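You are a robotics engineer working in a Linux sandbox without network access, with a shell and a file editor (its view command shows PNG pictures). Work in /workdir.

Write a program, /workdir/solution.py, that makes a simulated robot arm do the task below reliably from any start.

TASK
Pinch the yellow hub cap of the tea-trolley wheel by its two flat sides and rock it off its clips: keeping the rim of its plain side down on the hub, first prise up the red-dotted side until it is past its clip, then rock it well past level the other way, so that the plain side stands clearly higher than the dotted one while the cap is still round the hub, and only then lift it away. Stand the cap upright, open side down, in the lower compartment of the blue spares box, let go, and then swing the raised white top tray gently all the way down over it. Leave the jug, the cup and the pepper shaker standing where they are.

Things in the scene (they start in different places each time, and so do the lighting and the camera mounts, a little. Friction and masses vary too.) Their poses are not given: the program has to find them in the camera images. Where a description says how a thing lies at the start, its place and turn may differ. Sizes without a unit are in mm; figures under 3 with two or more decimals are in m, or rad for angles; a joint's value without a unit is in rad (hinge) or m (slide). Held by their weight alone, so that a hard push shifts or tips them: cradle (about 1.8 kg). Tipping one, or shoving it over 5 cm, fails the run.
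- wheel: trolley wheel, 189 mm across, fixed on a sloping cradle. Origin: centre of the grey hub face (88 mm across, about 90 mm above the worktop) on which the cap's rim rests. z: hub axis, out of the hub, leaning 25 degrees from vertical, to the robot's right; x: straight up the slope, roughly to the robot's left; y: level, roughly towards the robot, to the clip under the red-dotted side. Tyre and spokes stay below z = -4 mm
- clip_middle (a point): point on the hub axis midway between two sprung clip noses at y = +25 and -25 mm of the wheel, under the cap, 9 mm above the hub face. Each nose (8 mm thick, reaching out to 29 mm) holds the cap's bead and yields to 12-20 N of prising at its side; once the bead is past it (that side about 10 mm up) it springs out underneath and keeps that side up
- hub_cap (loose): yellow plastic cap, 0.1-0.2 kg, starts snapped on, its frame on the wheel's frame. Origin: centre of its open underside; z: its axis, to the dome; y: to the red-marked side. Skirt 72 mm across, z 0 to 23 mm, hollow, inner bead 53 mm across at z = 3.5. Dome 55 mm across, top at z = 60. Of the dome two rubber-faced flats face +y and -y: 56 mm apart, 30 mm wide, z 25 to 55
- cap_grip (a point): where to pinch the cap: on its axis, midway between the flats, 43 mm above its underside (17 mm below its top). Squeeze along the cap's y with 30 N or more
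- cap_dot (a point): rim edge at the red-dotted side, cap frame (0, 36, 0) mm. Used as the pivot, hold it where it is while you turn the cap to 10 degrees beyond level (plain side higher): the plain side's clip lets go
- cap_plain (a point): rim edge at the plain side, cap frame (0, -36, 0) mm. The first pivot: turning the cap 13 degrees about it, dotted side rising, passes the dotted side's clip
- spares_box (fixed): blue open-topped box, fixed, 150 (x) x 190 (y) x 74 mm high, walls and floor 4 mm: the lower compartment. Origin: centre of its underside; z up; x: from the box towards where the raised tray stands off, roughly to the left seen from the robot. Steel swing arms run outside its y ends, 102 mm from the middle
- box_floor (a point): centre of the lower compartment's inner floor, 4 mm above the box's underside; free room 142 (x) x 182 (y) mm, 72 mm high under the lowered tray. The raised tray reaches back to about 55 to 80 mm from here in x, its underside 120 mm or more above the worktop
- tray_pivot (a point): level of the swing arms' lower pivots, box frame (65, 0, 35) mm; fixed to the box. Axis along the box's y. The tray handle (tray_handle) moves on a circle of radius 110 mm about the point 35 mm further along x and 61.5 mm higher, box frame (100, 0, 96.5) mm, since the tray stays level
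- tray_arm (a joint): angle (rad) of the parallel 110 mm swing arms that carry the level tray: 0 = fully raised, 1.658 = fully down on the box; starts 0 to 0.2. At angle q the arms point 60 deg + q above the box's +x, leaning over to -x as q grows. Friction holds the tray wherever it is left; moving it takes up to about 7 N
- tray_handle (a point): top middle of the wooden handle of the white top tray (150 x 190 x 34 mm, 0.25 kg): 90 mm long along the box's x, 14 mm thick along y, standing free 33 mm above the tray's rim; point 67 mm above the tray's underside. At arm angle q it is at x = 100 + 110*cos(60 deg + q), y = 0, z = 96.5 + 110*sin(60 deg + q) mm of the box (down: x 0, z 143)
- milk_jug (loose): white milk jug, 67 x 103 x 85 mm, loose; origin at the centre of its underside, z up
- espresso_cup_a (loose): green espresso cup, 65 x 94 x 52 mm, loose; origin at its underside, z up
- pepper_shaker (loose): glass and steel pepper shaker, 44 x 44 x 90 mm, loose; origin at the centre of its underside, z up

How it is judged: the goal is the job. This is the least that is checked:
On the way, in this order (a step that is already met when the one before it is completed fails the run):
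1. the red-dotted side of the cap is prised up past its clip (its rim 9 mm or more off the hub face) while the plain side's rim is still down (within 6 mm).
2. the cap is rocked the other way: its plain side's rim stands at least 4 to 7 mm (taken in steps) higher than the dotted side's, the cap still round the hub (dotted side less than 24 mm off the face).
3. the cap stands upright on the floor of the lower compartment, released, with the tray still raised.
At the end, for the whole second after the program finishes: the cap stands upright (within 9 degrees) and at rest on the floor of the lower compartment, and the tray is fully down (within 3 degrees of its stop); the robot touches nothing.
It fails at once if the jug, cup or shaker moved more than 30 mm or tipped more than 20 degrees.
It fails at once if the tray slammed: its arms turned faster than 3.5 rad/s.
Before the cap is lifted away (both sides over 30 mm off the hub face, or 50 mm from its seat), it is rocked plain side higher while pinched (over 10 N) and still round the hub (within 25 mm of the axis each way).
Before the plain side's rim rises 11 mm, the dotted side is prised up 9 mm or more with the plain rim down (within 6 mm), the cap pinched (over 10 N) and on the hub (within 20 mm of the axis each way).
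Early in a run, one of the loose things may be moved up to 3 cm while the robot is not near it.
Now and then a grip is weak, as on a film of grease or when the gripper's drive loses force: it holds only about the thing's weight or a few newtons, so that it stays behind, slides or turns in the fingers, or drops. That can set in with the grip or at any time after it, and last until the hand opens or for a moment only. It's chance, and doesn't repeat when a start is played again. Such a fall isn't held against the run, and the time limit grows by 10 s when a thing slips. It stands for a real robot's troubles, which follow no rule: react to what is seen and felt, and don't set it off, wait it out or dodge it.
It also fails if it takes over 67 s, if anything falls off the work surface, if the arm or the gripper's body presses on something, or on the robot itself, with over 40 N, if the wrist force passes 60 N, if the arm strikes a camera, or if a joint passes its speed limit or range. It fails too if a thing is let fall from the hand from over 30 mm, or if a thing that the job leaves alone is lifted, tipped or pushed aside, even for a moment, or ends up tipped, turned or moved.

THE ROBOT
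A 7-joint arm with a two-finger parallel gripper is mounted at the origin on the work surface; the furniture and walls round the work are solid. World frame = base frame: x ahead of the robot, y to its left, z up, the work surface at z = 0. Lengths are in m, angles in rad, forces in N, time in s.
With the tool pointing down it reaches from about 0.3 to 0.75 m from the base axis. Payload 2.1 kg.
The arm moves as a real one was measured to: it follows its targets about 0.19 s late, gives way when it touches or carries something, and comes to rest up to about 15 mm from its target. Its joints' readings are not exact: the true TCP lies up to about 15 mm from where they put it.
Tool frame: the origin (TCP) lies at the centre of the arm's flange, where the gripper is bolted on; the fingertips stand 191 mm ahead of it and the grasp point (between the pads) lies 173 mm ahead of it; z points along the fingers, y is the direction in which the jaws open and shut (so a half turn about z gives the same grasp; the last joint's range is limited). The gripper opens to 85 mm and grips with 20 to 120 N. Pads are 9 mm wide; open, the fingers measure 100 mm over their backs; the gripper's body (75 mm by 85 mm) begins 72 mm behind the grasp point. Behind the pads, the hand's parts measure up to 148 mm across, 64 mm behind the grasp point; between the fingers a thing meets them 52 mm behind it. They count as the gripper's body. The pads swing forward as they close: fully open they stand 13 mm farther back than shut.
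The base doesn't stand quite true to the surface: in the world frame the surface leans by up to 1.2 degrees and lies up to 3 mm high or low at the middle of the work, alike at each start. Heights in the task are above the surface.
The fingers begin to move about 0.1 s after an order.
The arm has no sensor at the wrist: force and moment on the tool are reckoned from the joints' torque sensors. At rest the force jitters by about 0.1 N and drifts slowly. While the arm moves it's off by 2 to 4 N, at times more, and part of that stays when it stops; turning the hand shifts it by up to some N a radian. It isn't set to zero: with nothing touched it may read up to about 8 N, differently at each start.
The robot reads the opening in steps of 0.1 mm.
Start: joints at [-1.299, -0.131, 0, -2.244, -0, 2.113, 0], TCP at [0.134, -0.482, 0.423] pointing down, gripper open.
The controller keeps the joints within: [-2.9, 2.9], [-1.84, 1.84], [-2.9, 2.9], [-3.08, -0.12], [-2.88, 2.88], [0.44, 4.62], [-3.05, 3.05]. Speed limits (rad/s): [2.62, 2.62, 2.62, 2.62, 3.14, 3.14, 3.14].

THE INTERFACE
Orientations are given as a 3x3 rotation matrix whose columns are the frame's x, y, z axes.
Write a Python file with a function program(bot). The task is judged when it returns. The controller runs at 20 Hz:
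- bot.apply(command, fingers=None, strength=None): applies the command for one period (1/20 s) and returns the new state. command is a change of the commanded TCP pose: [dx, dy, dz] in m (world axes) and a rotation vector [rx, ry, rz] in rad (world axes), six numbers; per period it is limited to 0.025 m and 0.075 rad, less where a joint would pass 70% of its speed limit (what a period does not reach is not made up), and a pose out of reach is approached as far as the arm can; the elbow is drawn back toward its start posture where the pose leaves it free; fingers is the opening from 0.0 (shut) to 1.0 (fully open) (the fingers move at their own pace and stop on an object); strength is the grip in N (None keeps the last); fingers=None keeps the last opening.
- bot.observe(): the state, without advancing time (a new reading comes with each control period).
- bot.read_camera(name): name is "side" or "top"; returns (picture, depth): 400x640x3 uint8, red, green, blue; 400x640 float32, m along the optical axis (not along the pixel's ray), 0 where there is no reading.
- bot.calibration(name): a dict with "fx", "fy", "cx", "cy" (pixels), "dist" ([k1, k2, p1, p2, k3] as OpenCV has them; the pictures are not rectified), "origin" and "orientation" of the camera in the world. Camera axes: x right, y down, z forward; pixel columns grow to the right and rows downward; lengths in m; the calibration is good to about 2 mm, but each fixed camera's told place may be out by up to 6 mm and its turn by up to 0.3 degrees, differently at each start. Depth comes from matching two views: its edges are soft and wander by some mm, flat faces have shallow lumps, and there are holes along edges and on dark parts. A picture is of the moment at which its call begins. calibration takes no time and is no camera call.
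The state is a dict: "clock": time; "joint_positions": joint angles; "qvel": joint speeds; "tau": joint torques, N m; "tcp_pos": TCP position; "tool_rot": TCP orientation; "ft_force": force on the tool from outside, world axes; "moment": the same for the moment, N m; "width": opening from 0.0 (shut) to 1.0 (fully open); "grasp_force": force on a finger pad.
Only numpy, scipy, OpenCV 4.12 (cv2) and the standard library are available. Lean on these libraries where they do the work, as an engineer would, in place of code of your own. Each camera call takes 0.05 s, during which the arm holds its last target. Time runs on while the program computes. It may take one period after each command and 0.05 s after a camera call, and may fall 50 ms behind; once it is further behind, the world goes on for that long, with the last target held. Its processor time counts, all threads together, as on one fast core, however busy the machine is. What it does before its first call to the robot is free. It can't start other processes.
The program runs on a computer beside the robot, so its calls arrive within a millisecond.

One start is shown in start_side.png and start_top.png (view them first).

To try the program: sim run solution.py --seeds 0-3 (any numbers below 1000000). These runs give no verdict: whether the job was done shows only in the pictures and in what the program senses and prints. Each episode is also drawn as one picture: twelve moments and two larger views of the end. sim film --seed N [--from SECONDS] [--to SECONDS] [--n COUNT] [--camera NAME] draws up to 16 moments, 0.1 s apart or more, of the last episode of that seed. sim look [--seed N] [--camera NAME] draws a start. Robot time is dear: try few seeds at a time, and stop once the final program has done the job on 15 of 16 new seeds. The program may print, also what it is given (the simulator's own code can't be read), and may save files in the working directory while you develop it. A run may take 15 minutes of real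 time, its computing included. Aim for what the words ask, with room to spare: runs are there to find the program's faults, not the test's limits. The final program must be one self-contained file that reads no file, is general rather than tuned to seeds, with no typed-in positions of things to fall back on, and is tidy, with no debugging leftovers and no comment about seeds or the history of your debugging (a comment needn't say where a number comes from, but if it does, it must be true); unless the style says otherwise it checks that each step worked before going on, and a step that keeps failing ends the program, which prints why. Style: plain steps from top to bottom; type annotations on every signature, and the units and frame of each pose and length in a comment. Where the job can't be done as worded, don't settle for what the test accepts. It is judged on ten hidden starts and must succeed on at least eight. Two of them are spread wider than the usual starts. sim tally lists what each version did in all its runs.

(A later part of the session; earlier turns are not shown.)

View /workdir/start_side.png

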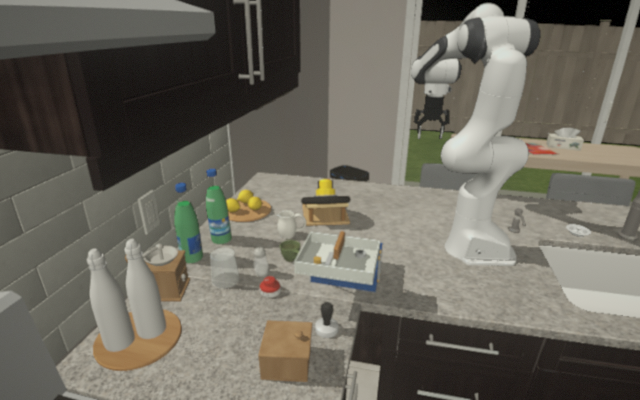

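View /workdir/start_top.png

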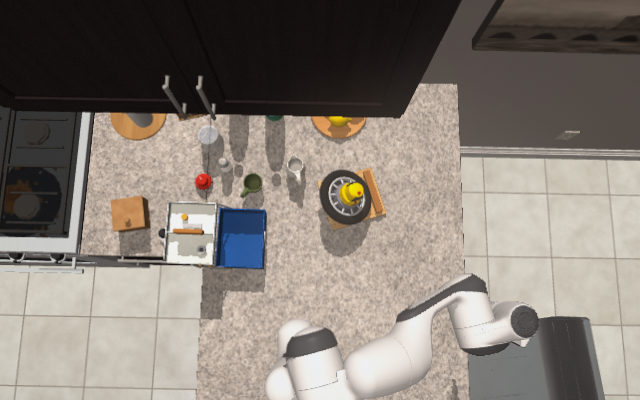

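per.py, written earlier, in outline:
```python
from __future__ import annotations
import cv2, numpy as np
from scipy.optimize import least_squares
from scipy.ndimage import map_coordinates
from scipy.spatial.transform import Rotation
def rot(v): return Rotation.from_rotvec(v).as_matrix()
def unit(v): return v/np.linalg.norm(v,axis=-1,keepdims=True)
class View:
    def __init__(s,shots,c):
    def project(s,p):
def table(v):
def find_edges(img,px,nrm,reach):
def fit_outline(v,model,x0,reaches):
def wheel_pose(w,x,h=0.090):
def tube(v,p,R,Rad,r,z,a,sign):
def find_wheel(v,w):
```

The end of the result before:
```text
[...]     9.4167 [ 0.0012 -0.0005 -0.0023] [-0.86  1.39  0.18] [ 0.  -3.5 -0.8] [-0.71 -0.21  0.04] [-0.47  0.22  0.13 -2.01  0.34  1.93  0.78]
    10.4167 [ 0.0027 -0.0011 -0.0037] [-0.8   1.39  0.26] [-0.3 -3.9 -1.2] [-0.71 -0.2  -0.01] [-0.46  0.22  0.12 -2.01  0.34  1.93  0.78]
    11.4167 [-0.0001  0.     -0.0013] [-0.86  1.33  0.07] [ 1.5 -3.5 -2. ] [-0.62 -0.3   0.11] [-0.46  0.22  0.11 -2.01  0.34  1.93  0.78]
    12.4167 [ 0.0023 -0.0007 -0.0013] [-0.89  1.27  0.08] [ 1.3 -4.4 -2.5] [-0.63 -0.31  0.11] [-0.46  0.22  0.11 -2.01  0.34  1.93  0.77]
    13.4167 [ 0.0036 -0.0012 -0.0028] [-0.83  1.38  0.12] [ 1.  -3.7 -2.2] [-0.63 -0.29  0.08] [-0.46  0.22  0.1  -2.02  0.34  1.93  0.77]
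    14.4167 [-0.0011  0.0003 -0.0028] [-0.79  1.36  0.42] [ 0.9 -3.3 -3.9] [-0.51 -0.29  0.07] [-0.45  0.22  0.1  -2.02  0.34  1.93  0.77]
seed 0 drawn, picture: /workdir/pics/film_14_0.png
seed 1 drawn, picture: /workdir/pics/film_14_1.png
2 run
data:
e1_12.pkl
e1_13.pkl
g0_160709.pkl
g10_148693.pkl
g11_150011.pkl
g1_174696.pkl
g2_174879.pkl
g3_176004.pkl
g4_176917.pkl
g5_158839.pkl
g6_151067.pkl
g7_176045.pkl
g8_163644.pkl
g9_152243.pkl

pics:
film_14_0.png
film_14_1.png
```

```bash
cd /workdir; cat > t2.py <<'E'
from per import *
import pickle
np.set_printoptions(precision=2,suppress=True,linewidth=200)
rows=[]
for f in ('data/e1_12.pkl','data/e1_13.pkl'):
    d=pickle.load(open(f,'rb'))
    for c in ('top','side'):
        W=[]
        for tag,s,sh in d['pics'][1:]:
            v=View(sh[c],d['cal'][c]); g=s['tcp_pos']+s['tool_rot']@[0,0,.15]
            u0,v0=(v.project(g)[0]-[40,40]).astype(int)
            im=cv2.resize(v.rgb[v0:v0+80,u0:u0+80,::-1].astype(np.uint8),None,fx=6,fy=6,interpolation=cv2.INTER_CUBIC)
            for q in v.project(s['tcp_pos']+np.array([[0,.046,.178],[0,-.046,.178],[0,0,.191],[0,0,.1],[0,0,0]])@s['tool_rot'].T): cv2.circle(im,tuple(np.int32((q-[u0,v0]+.5)*6)),2,(0,255,0),-1)
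            W.append(im)
            if tag=='b':
                p=v.depth[v0:v0+80,u0:u0+80]; z=(g-v.o)@v.R[:,2]
                b=cv2.applyColorMap(np.uint8(np.clip((p-z+.15)/.3,0,1)*255),cv2.COLORMAP_TURBO); b[p==0]=0
                W.append(cv2.resize(b,None,fx=6,fy=6,interpolation=cv2.INTER_NEAREST))
        rows.append(np.hstack(W))
cv2.imwrite('z.png',np.vstack(rows))
for s,p,R in d['log'][::3]:
    g=s['tcp_pos']+s['tool_rot'][:,2]*.173-(p+R[:,2]*.173)
    print(round(s['clock'],2),(s['tcp_pos']-p)@d['R']*1e3,g@d['R']*1e3,s['ft_force']@d['R'],s['moment']@d['R'],round(s['width'],2))
E
python3 t2.py
```

View /workdir/z.png

View /workdir/pics/film_14_0.png

```text
0.37 [-0.15  0.55  0.13] [-0.23  0.56  0.17] [-3.54  1.05  0.54] [0.01 0.01 0.  ] 1.0
0.52 [-2.33  8.21  2.03] [-3.6   8.27  2.64] [-3.39  1.83  0.69] [ 0.03  0.03 -0.06] 1.0
0.67 [-6.83 20.26  4.97] [-10.3   20.54   6.59] [-3.44  0.95  0.61] [0.06 0.02 0.05] 1.0
0.82 [-12.7   30.34   6.67] [-17.81  31.15   8.96] [-2.31  1.82 -0.9 ] [ 0.02 -0.06 -0.06] 1.0
0.97 [-17.9   36.79   7.76] [-23.92  38.72  10.29] [-2.4   1.95  0.04] [ 0.01  0.05 -0.08] 1.0
1.12 [-20.6   41.1    9.12] [-27.63  43.74  11.83] [-4.09  0.3  -0.33] [0.01 0.06 0.09] 1.0
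1.27 [-21.17  44.37  10.47] [-29.32  47.1   13.3 ] [-3.66  1.22  0.42] [0.01 0.15 0.  ] 1.0
1.42 [-20.52  46.81  11.28] [-29.77  49.5   14.11] [-4.28  0.92 -0.01] [-0.01  0.21  0.02] 1.0
1.57 [-17.39  48.99  11.14] [-28.01  51.61  13.96] [-4.11 -0.2  -0.5 ] [-0.02  0.22  0.12] 1.0
1.72 [-11.55  51.58   9.55] [-23.91  54.17  12.36] [-4.22  1.22 -0.13] [-0.02  0.28 -0.01] 1.0
1.87 [-6.48 53.23  7.89] [-20.18  55.79  10.49] [-3.79  1.11 -0.14] [-0.    0.31  0.03] 1.0
2.02 [-3.65 52.78  7.38] [-18.02  55.06   9.59] [-3.57  0.83 -0.9 ] [-0.04  0.29  0.01] 1.0
2.17 [-2.14 50.25  6.72] [-16.44  52.19   8.42] [-4.57  1.63 -2.39] [-0.06  0.24 -0.05] 1.0
2.32 [-1.04 45.64  5.45] [-14.61  47.3    6.63] [-3.75  1.61 -1.23] [-0.03  0.38 -0.07] 1.0
2.47 [ 0.06 38.99  3.65] [-12.29  40.48   4.39] [-4.93  1.3  -1.41] [-0.05  0.45 -0.02] 1.0
2.62 [ 1.19 30.37  1.4 ] [-9.49 31.77  1.82] [-4.53 -0.41 -1.86] [-0.09  0.45  0.11] 1.0
2.77 [ 2.52 19.63 -1.36] [-6.1  21.02 -1.13] [-4.31  0.82 -1.85] [-0.08  0.48  0.01] 1.0
2.92 [ 3.8   8.78 -4.16] [-2.74 10.25 -4.03] [-4.51  1.36 -1.86] [-0.07  0.51 -0.04] 1.0
3.07 [ 2.89  5.17 -4.93] [-2.67  6.71 -4.84] [-3.69  1.36 -0.84] [-0.03  0.57 -0.03] 1.0
3.22 [ 1.44  5.43 -4.21] [-3.8   6.88 -4.13] [-3.67  1.   -1.05] [-0.01  0.58  0.01] 1.0
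3.37 [ 0.96  5.59 -3.68] [-4.18  6.99 -3.59] [-3.46  1.25 -1.27] [-0.01  0.55 -0.02] 1.0
3.52 [ 1.07  5.3  -3.76] [-4.04  6.72 -3.68] [-3.39  0.91 -1.46] [-0.03  0.52  0.02] 1.0
3.67 [ 1.18  5.04 -3.96] [-3.9   6.51 -3.88] [-3.52  0.7  -1.62] [-0.04  0.52  0.03] 1.0
3.82 [ 1.13  4.92 -4.06] [-3.93  6.42 -3.98] [-3.52  0.57 -2.28] [-0.04  0.46  0.04] 1.0
4.17 [ 1.09  4.75 -0.5 ] [-3.96  6.29 -0.42] [-3.27  0.93 -2.18] [-0.03  0.45  0.01] 1.0
4.32 [1.25 4.34 8.12] [-3.6   5.94  8.19] [-3.24  1.05 -1.81] [-0.06  0.48  0.01] 1.0
4.47 [ 1.52  2.75 16.42] [-2.24  5.16 16.48] [-4.81  1.62 -1.44] [-0.03  0.57 -0.01] 1.0
4.62 [ 1.44  1.41 19.69] [-0.83  4.99 19.74] [-4.73  1.39 -0.3 ] [-0.02  0.65  0.01] 1.0
4.77 [ 0.95  0.41 17.54] [-0.78  4.4  17.59] [-3.5   0.35 -0.44] [-0.04  0.65  0.06] 1.0
4.92 [ 0.75 -0.06 11.83] [-0.69  4.24 11.89] [-4.86  0.72 -0.19] [-0.01  0.72  0.08] 1.0
5.07 [ 0.79 -0.05  4.1 ] [-0.5   4.47  4.16] [-4.9   0.29 -0.53] [-0.03  0.7   0.13] 1.0
5.22 [0.83 0.25 0.59] [-0.41  4.89  0.66] [-3.39 -0.47  0.18] [-0.03  0.71  0.15] 1.0
5.37 [0.44 0.44 0.53] [-0.82  4.97  0.6 ] [-3.04 -0.38  0.57] [-0.03  0.7   0.11] 1.0
5.52 [0.07 0.64 0.54] [-1.19  5.1   0.61] [-3.36 -0.19  0.66] [-0.02  0.71  0.11] 1.0
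5.67 [0.02 0.61 0.42] [-1.25  5.08  0.48] [-3.28  0.22  0.62] [-0.03  0.71  0.09] 1.0
5.82 [0.07 0.52 0.25] [-1.22  5.01  0.31] [-3.42  0.2   0.69] [-0.02  0.72  0.1 ] 1.0
5.97 [0.07 0.46 0.12] [-1.23  4.96  0.18] [-3.12  0.55  0.62] [-0.01  0.72  0.07] 1.0
6.32 [ 0.04  0.4  -0.06] [-1.29  4.93  0.01] [-3.16  0.85  0.45] [-0.    0.7   0.02] 1.0
6.47 [-0.04  0.44 -0.07] [-1.37  4.94 -0.01] [-3.15  0.8   0.17] [0.   0.71 0.04] 0.75
6.62 [-0.07  0.42 -0.15] [-1.41  4.92 -0.09] [-3.22  0.58  0.31] [-0.    0.72  0.05] 0.49
6.77 [-0.06  0.37 -0.25] [-1.42  4.89 -0.19] [-3.16  0.58  0.58] [0.   0.71 0.07] 0.23
6.92 [-0.06  0.33 -0.34] [-1.43  4.86 -0.28] [-3.05  0.45  0.35] [-0.03  0.69  0.06] 0.0
7.07 [-0.09  0.32 -0.42] [-1.48  4.85 -0.35] [-3.21  0.18  0.57] [-0.01  0.73  0.09] 0.0
7.22 [-0.11  0.3  -0.48] [-1.51  4.83 -0.41] [-3.1   0.33  0.57] [-0.01  0.72  0.06] 0.0
7.57 [-0.1   0.26 -0.57] [-1.53  4.79 -0.51] [-3.11  0.73  0.61] [-0.02  0.72  0.04] 0.07
7.72 [-0.16  0.28 -0.59] [-1.59  4.8  -0.53] [-3.16  0.5   0.79] [-0.01  0.75  0.06] 0.33
7.87 [-0.19  0.27 -0.63] [-1.62  4.79 -0.57] [-3.2   0.43  0.95] [-0.01  0.73  0.06] 0.6
8.02 [-0.2   0.25 -0.69] [-1.64  4.76 -0.62] [-3.33  0.36  1.18] [-0.    0.73  0.07] 0.86
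8.17 [-0.23  0.25 -0.72] [-1.67  4.76 -0.66] [-3.22  0.29  1.  ] [0.   0.75 0.08] 1.0
8.32 [-0.25  0.24 -0.76] [-1.71  4.75 -0.7 ] [-3.27  0.45  0.97] [-0.    0.75  0.07] 1.0
8.47 [-0.74  0.23 -0.79] [-2.2   4.73 -0.73] [-3.24  0.44  1.01] [-0.    0.74  0.07] 1.0
8.62 [-3.11  0.09 -0.9 ] [-4.53  4.56 -0.84] [-3.2   0.71  0.91] [-0.01  0.74  0.05] 1.0
8.77 [-2.14 -0.66 -1.37] [-3.42  3.83 -1.31] [-3.34  0.4   0.47] [-0.02  0.7   0.07] 1.0
8.92 [-1.5  -1.14 -1.71] [-2.77  3.43 -1.64] [-3.17  1.12  0.69] [0.   0.71 0.03] 1.0
9.07 [-1.55 -1.12 -1.72] [-2.83  3.44 -1.66] [-3.39  0.95  0.63] [-0.01  0.74  0.02] 1.0
9.22 [-1.73 -1.01 -1.67] [-3.02  3.53 -1.61] [-3.53  0.92  0.96] [0.01 0.74 0.03] 1.0
9.37 [-1.78 -0.99 -1.68] [-3.08  3.54 -1.62] [-3.37  0.9   0.85] [0.01 0.73 0.02] 1.0
9.52 [-3.25 -1.03 -1.73] [-4.55  3.51 -1.66] [-3.41  0.88  0.84] [0.01 0.75 0.03] 1.0
9.67 [-4.3  -1.38 -1.94] [-5.51  3.13 -1.88] [-3.55  0.65  0.97] [0.02 0.76 0.07] 1.0
9.82 [-3.28 -2.14 -2.44] [-4.39  2.43 -2.37] [-3.19  1.47  0.88] [ 0.01  0.75 -0.03] 1.0
9.97 [-2.92 -2.42 -2.63] [-4.03  2.2  -2.57] [-3.59  1.83  0.45] [ 0.02  0.73 -0.02] 1.0
10.12 [-3.07 -2.32 -2.59] [-4.19  2.28 -2.53] [-3.57  1.72  0.46] [ 0.02  0.73 -0.04] 1.0
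10.27 [-3.21 -2.23 -2.55] [-4.35  2.35 -2.48] [-3.83  1.39  0.51] [0.01 0.75 0.01] 1.0
10.42 [-3.22 -2.24 -2.57] [-4.36  2.34 -2.5 ] [-3.77  1.32  0.56] [ 0.    0.73 -0.  ] 1.0
10.57 [ 1.79 -2.21 -2.57] [ 0.63  2.37 -2.51] [-3.57  1.23  0.51] [0.01 0.71 0.01] 1.0
10.72 [ 1.31 -1.19 -1.95] [ 0.05  3.24 -1.89] [-4.1   0.85  0.22] [-0.01  0.72  0.06] 1.0
10.87 [-0.36  0.02 -1.21] [-1.72  4.25 -1.15] [-3.99 -0.24  0.18] [-0.04  0.72  0.14] 1.0
11.02 [-0.61  0.21 -1.1 ] [-1.99  4.4  -1.04] [-4.05 -0.47 -0.18] [-0.05  0.69  0.17] 1.0
11.17 [-0.58  0.18 -1.12] [-1.96  4.39 -1.06] [-4.24 -0.59 -0.1 ] [-0.06  0.69  0.16] 1.0
11.32 [-0.55  0.16 -1.14] [-1.92  4.37 -1.08] [-4.26 -0.47 -0.12] [-0.05  0.67  0.16] 1.0
11.47 [-0.5  -0.35 -1.16] [-1.87  3.87 -1.1 ] [-4.36 -0.58 -0.1 ] [-0.04  0.69  0.17] 1.0
11.62 [-0.6  -2.81 -1.12] [-1.99  1.41 -1.06] [-4.31 -0.38 -0.29] [-0.05  0.68  0.17] 1.0
11.77 [-1.33 -2.27 -0.79] [-2.77  1.86 -0.74] [-4.65 -0.45 -0.94] [-0.07  0.64  0.17] 1.0
11.92 [-1.8  -1.92 -0.59] [-3.27  2.15 -0.53] [-5.07 -0.   -0.68] [-0.05  0.67  0.15] 1.0
12.07 [-1.82 -1.91 -0.58] [-3.29  2.16 -0.53] [-5.31 -0.1  -0.41] [-0.05  0.7   0.17] 1.0
12.22 [-1.77 -1.95 -0.61] [-3.24  2.13 -0.56] [-5.19 -0.22 -0.52] [-0.06  0.67  0.15] 1.0
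12.37 [-1.75 -1.96 -0.62] [-3.24  2.13 -0.57] [-5.17 -0.06 -0.52] [-0.03  0.68  0.15] 1.0
12.52 [-1.77 -3.46 -0.63] [-3.26  0.65 -0.57] [-4.99 -0.04 -0.32] [-0.04  0.7   0.15] 1.0
12.67 [-2.11 -4.55 -0.79] [-3.55 -0.39 -0.74] [-4.19 -0.07  0.01] [-0.05  0.71  0.13] 1.0
12.82 [-2.91 -3.48 -1.35] [-4.19  0.84 -1.29] [-4.45  0.4  -0.36] [-0.04  0.68  0.09] 1.0
12.97 [-3.19 -3.11 -1.55] [-4.42  1.28 -1.49] [-4.43  0.11 -0.43] [-0.03  0.68  0.13] 1.0
13.12 [-3.19 -3.11 -1.55] [-4.41  1.28 -1.49] [-4.52  0.02 -0.33] [-0.03  0.68  0.14] 1.0
13.27 [-3.18 -3.11 -1.56] [-4.41  1.27 -1.5 ] [-4.4   0.05 -0.38] [-0.04  0.68  0.13] 1.0
13.42 [-3.17 -3.12 -1.57] [-4.4   1.27 -1.51] [-4.44  0.06 -0.26] [-0.05  0.68  0.13] 1.0
13.57 [-3.11  1.89 -1.6 ] [-4.34  6.3  -1.54] [-4.6   0.07 -0.23] [-0.04  0.69  0.13] 1.0
13.72 [-2.12  2.08 -2.07] [-3.29  6.58 -2.01] [-4.52  0.33 -0.84] [-0.05  0.64  0.12] 1.0
13.87 [-0.91  1.17 -2.66] [-2.04  5.84 -2.59] [-4.64 -0.32 -1.86] [-0.11  0.56  0.15] 1.0
14.02 [-0.69  1.   -2.77] [-1.82  5.72 -2.7 ] [-4.82  0.04 -2.02] [-0.08  0.56  0.14] 1.0
14.17 [-0.69  1.01 -2.77] [-1.83  5.72 -2.7 ] [-4.81 -0.   -1.91] [-0.1   0.56  0.14] 1.0
14.32 [-0.7   1.01 -2.77] [-1.83  5.72 -2.7 ] [-4.79  0.14 -1.98] [-0.09  0.57  0.14] 1.0
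```

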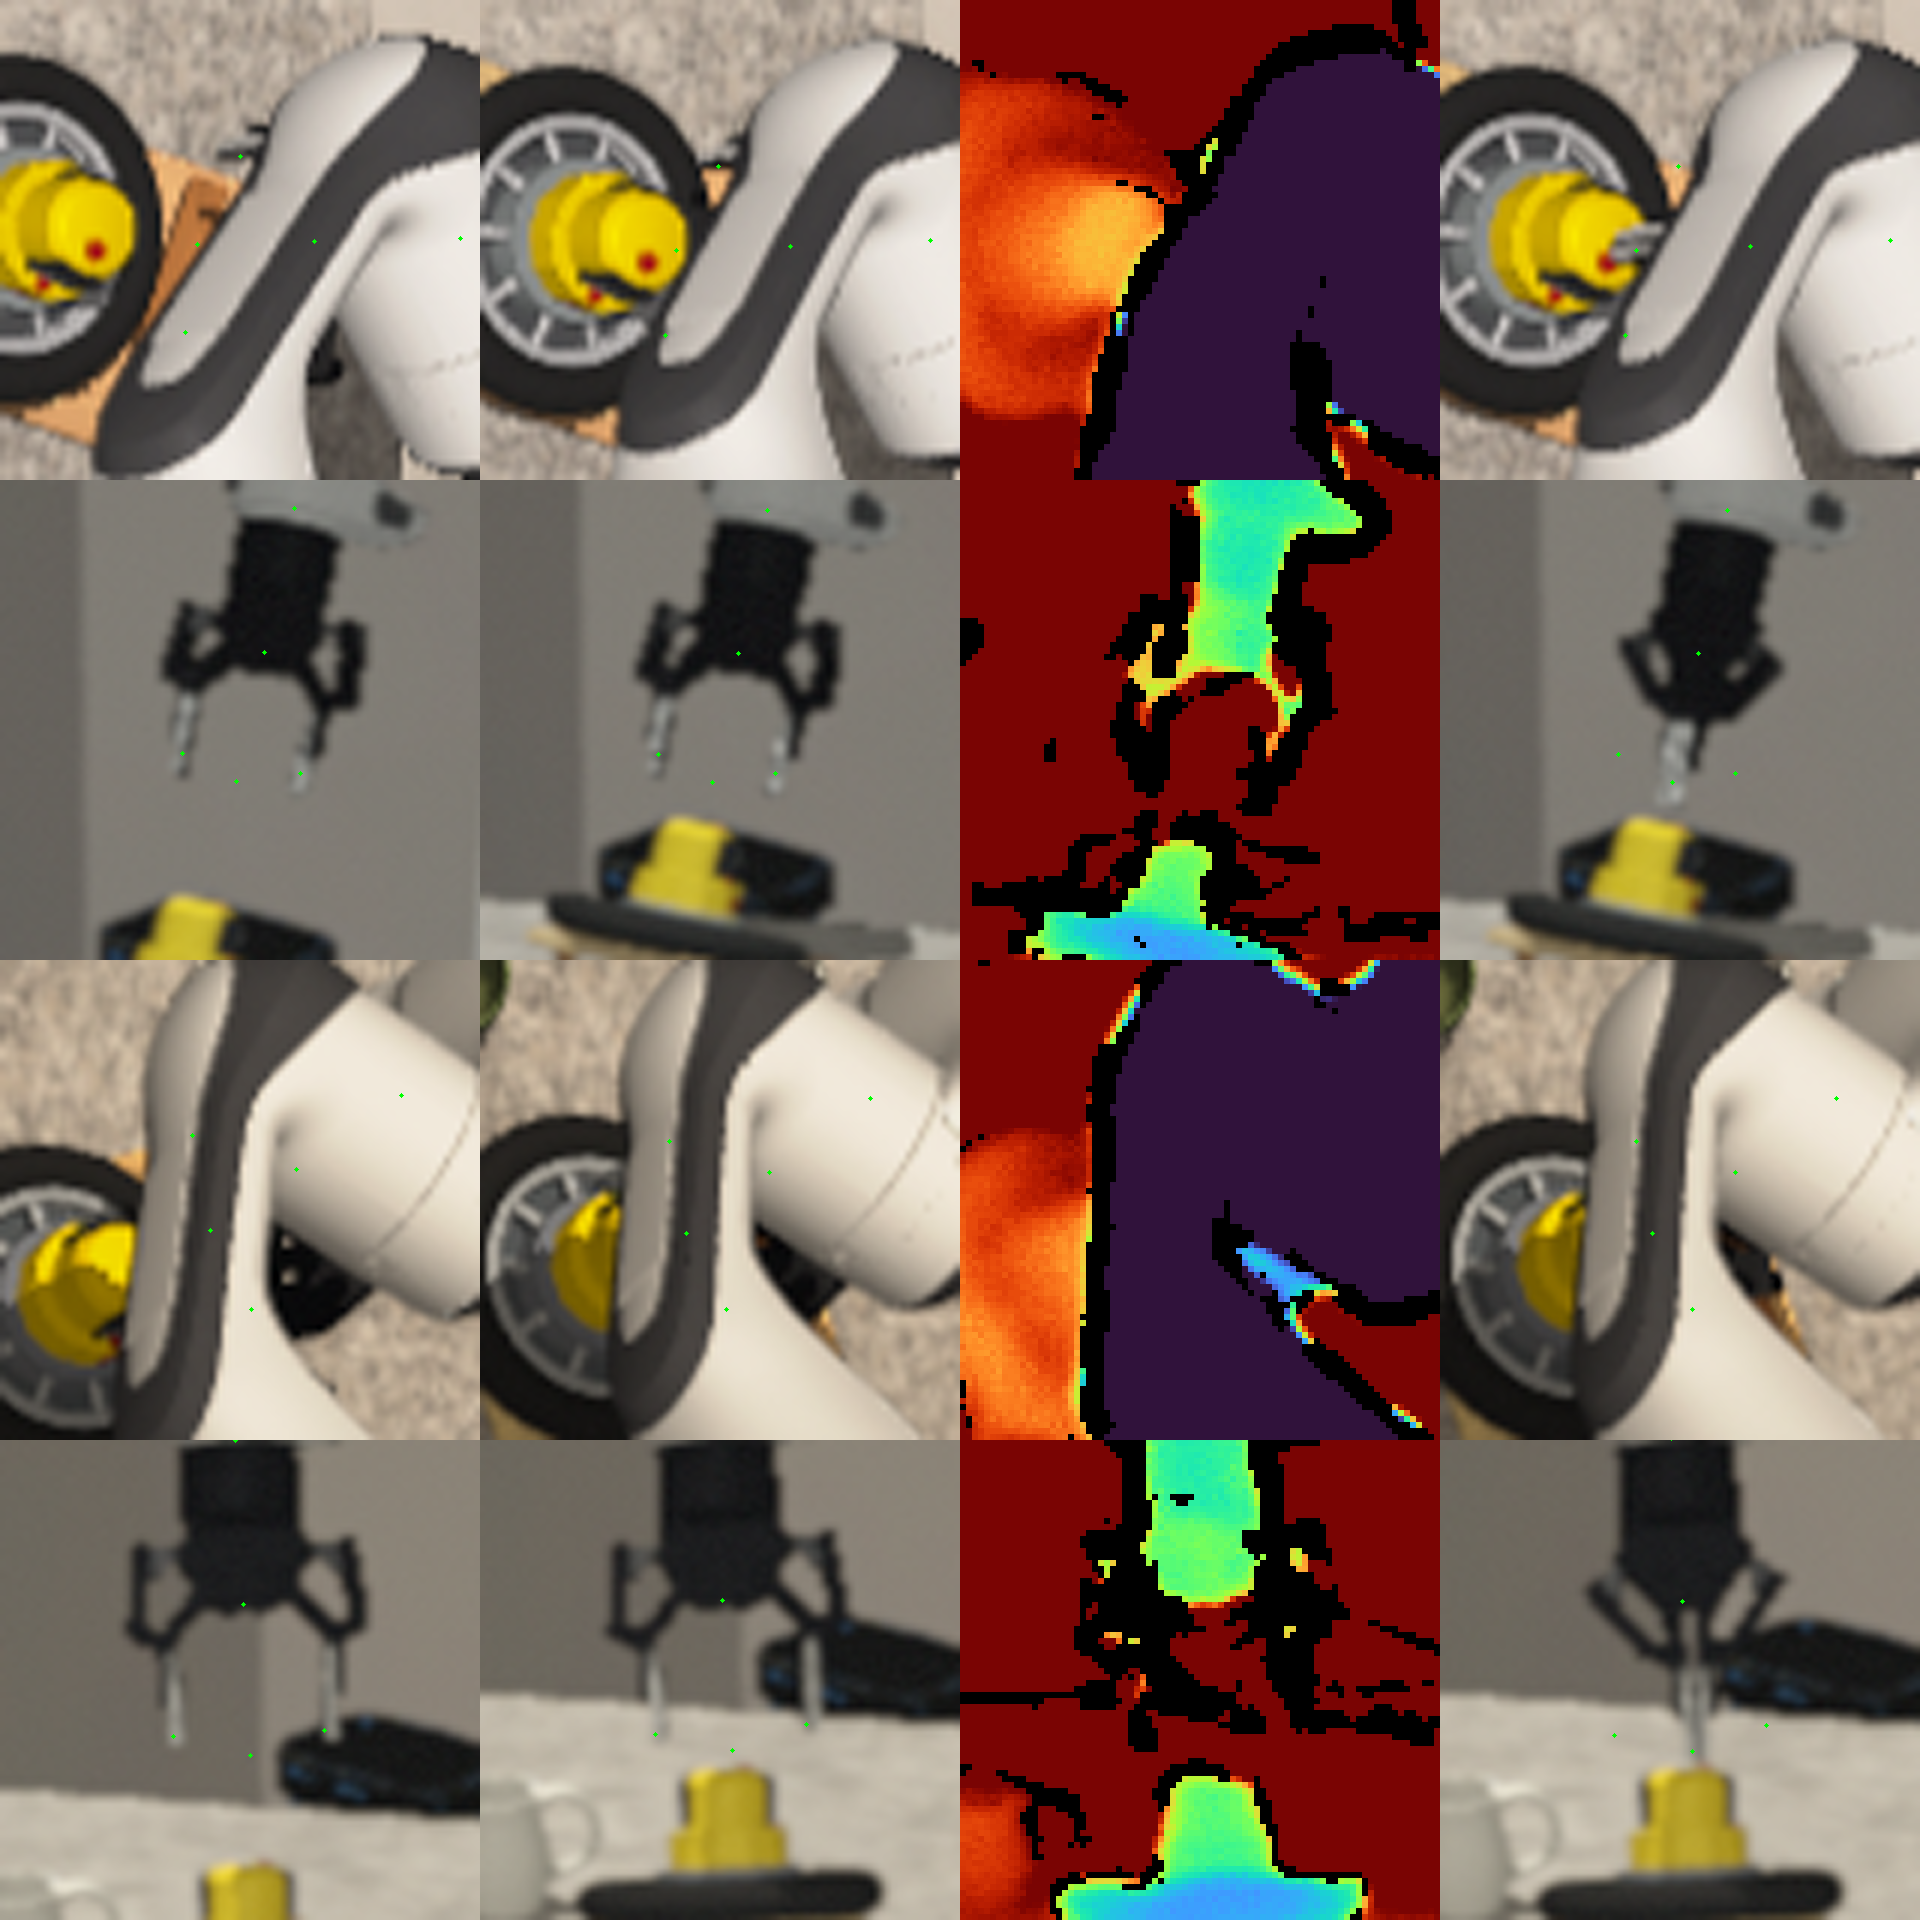

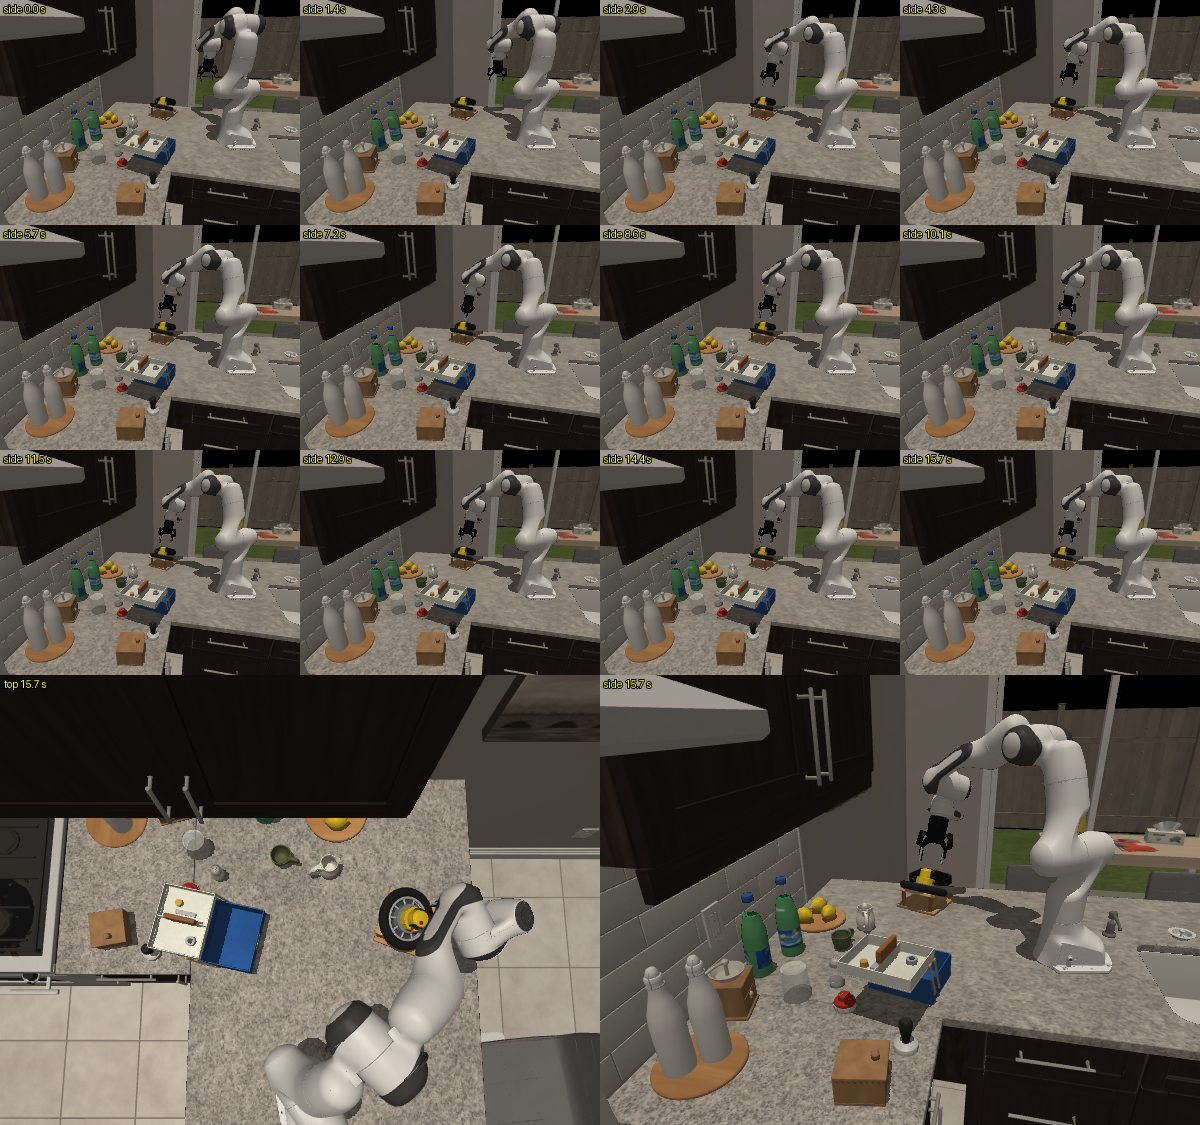

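```bash
cd /workdir; cat > t3.py <<'E'
from per import *
import pickle
np.set_printoptions(precision=2,suppress=True,linewidth=200)
rows=[];L=[]
for f in ('data/e1_12.pkl','data/e1_13.pkl'):
    d=pickle.load(open(f,'rb')); W=[]
    for tag,s,sh in d['pics']:
        v=View(sh['side'],d['cal']['side'])
        w=table(v); n=np.array([-w[0],-w[1],1]); t=(w[2]-v.o@n)/(v.rays@n); r=v.depth-t; m=(abs(r)<.02)*1.
        L.append(cv2.applyColorMap(np.uint8(np.clip(cv2.blur(r*m,(9,9))/(cv2.blur(m,(9,9))+1e-6)/.016+.5,0,1)*255),cv2.COLORMAP_TURBO)[150:,100:580])
        if tag=='c':continue
        Y,Z=np.meshgrid(np.arange(-.1,.1,.00033),np.arange(-.03,.2,.00033))
        p=s['tcp_pos']+np.stack([0*Y,-Y,Z],-1).reshape(-1,3)@s['tool_rot'].T
        q=v.project(p).reshape(*Y.shape,2).astype(np.float32)
        im=cv2.remap(v.rgb[...,::-1]*1.5,q[...,0],q[...,1],cv2.INTER_CUBIC).clip(0,255).astype(np.uint8)
        for k in np.arange(-.1,.2,.02):
            cv2.line(im,(int((k+.1)/.00033),0),(int((k+.1)/.00033),999),(0,160,0)); cv2.line(im,(0,int((k+.03)/.00033)),(999,int((k+.03)/.00033)),(0,160,0) if abs(k)>1e-6 else (0,0,255))
        W.append(im)
    rows.append(np.hstack(W))
cv2.imwrite('z.png',np.vstack(rows)); cv2.imwrite('z2.png',np.vstack([np.hstack(L[:4]),np.hstack(L[4:])]))
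E
python3 t3.py
```

View /workdir/z.png

View /workdir/z2.png

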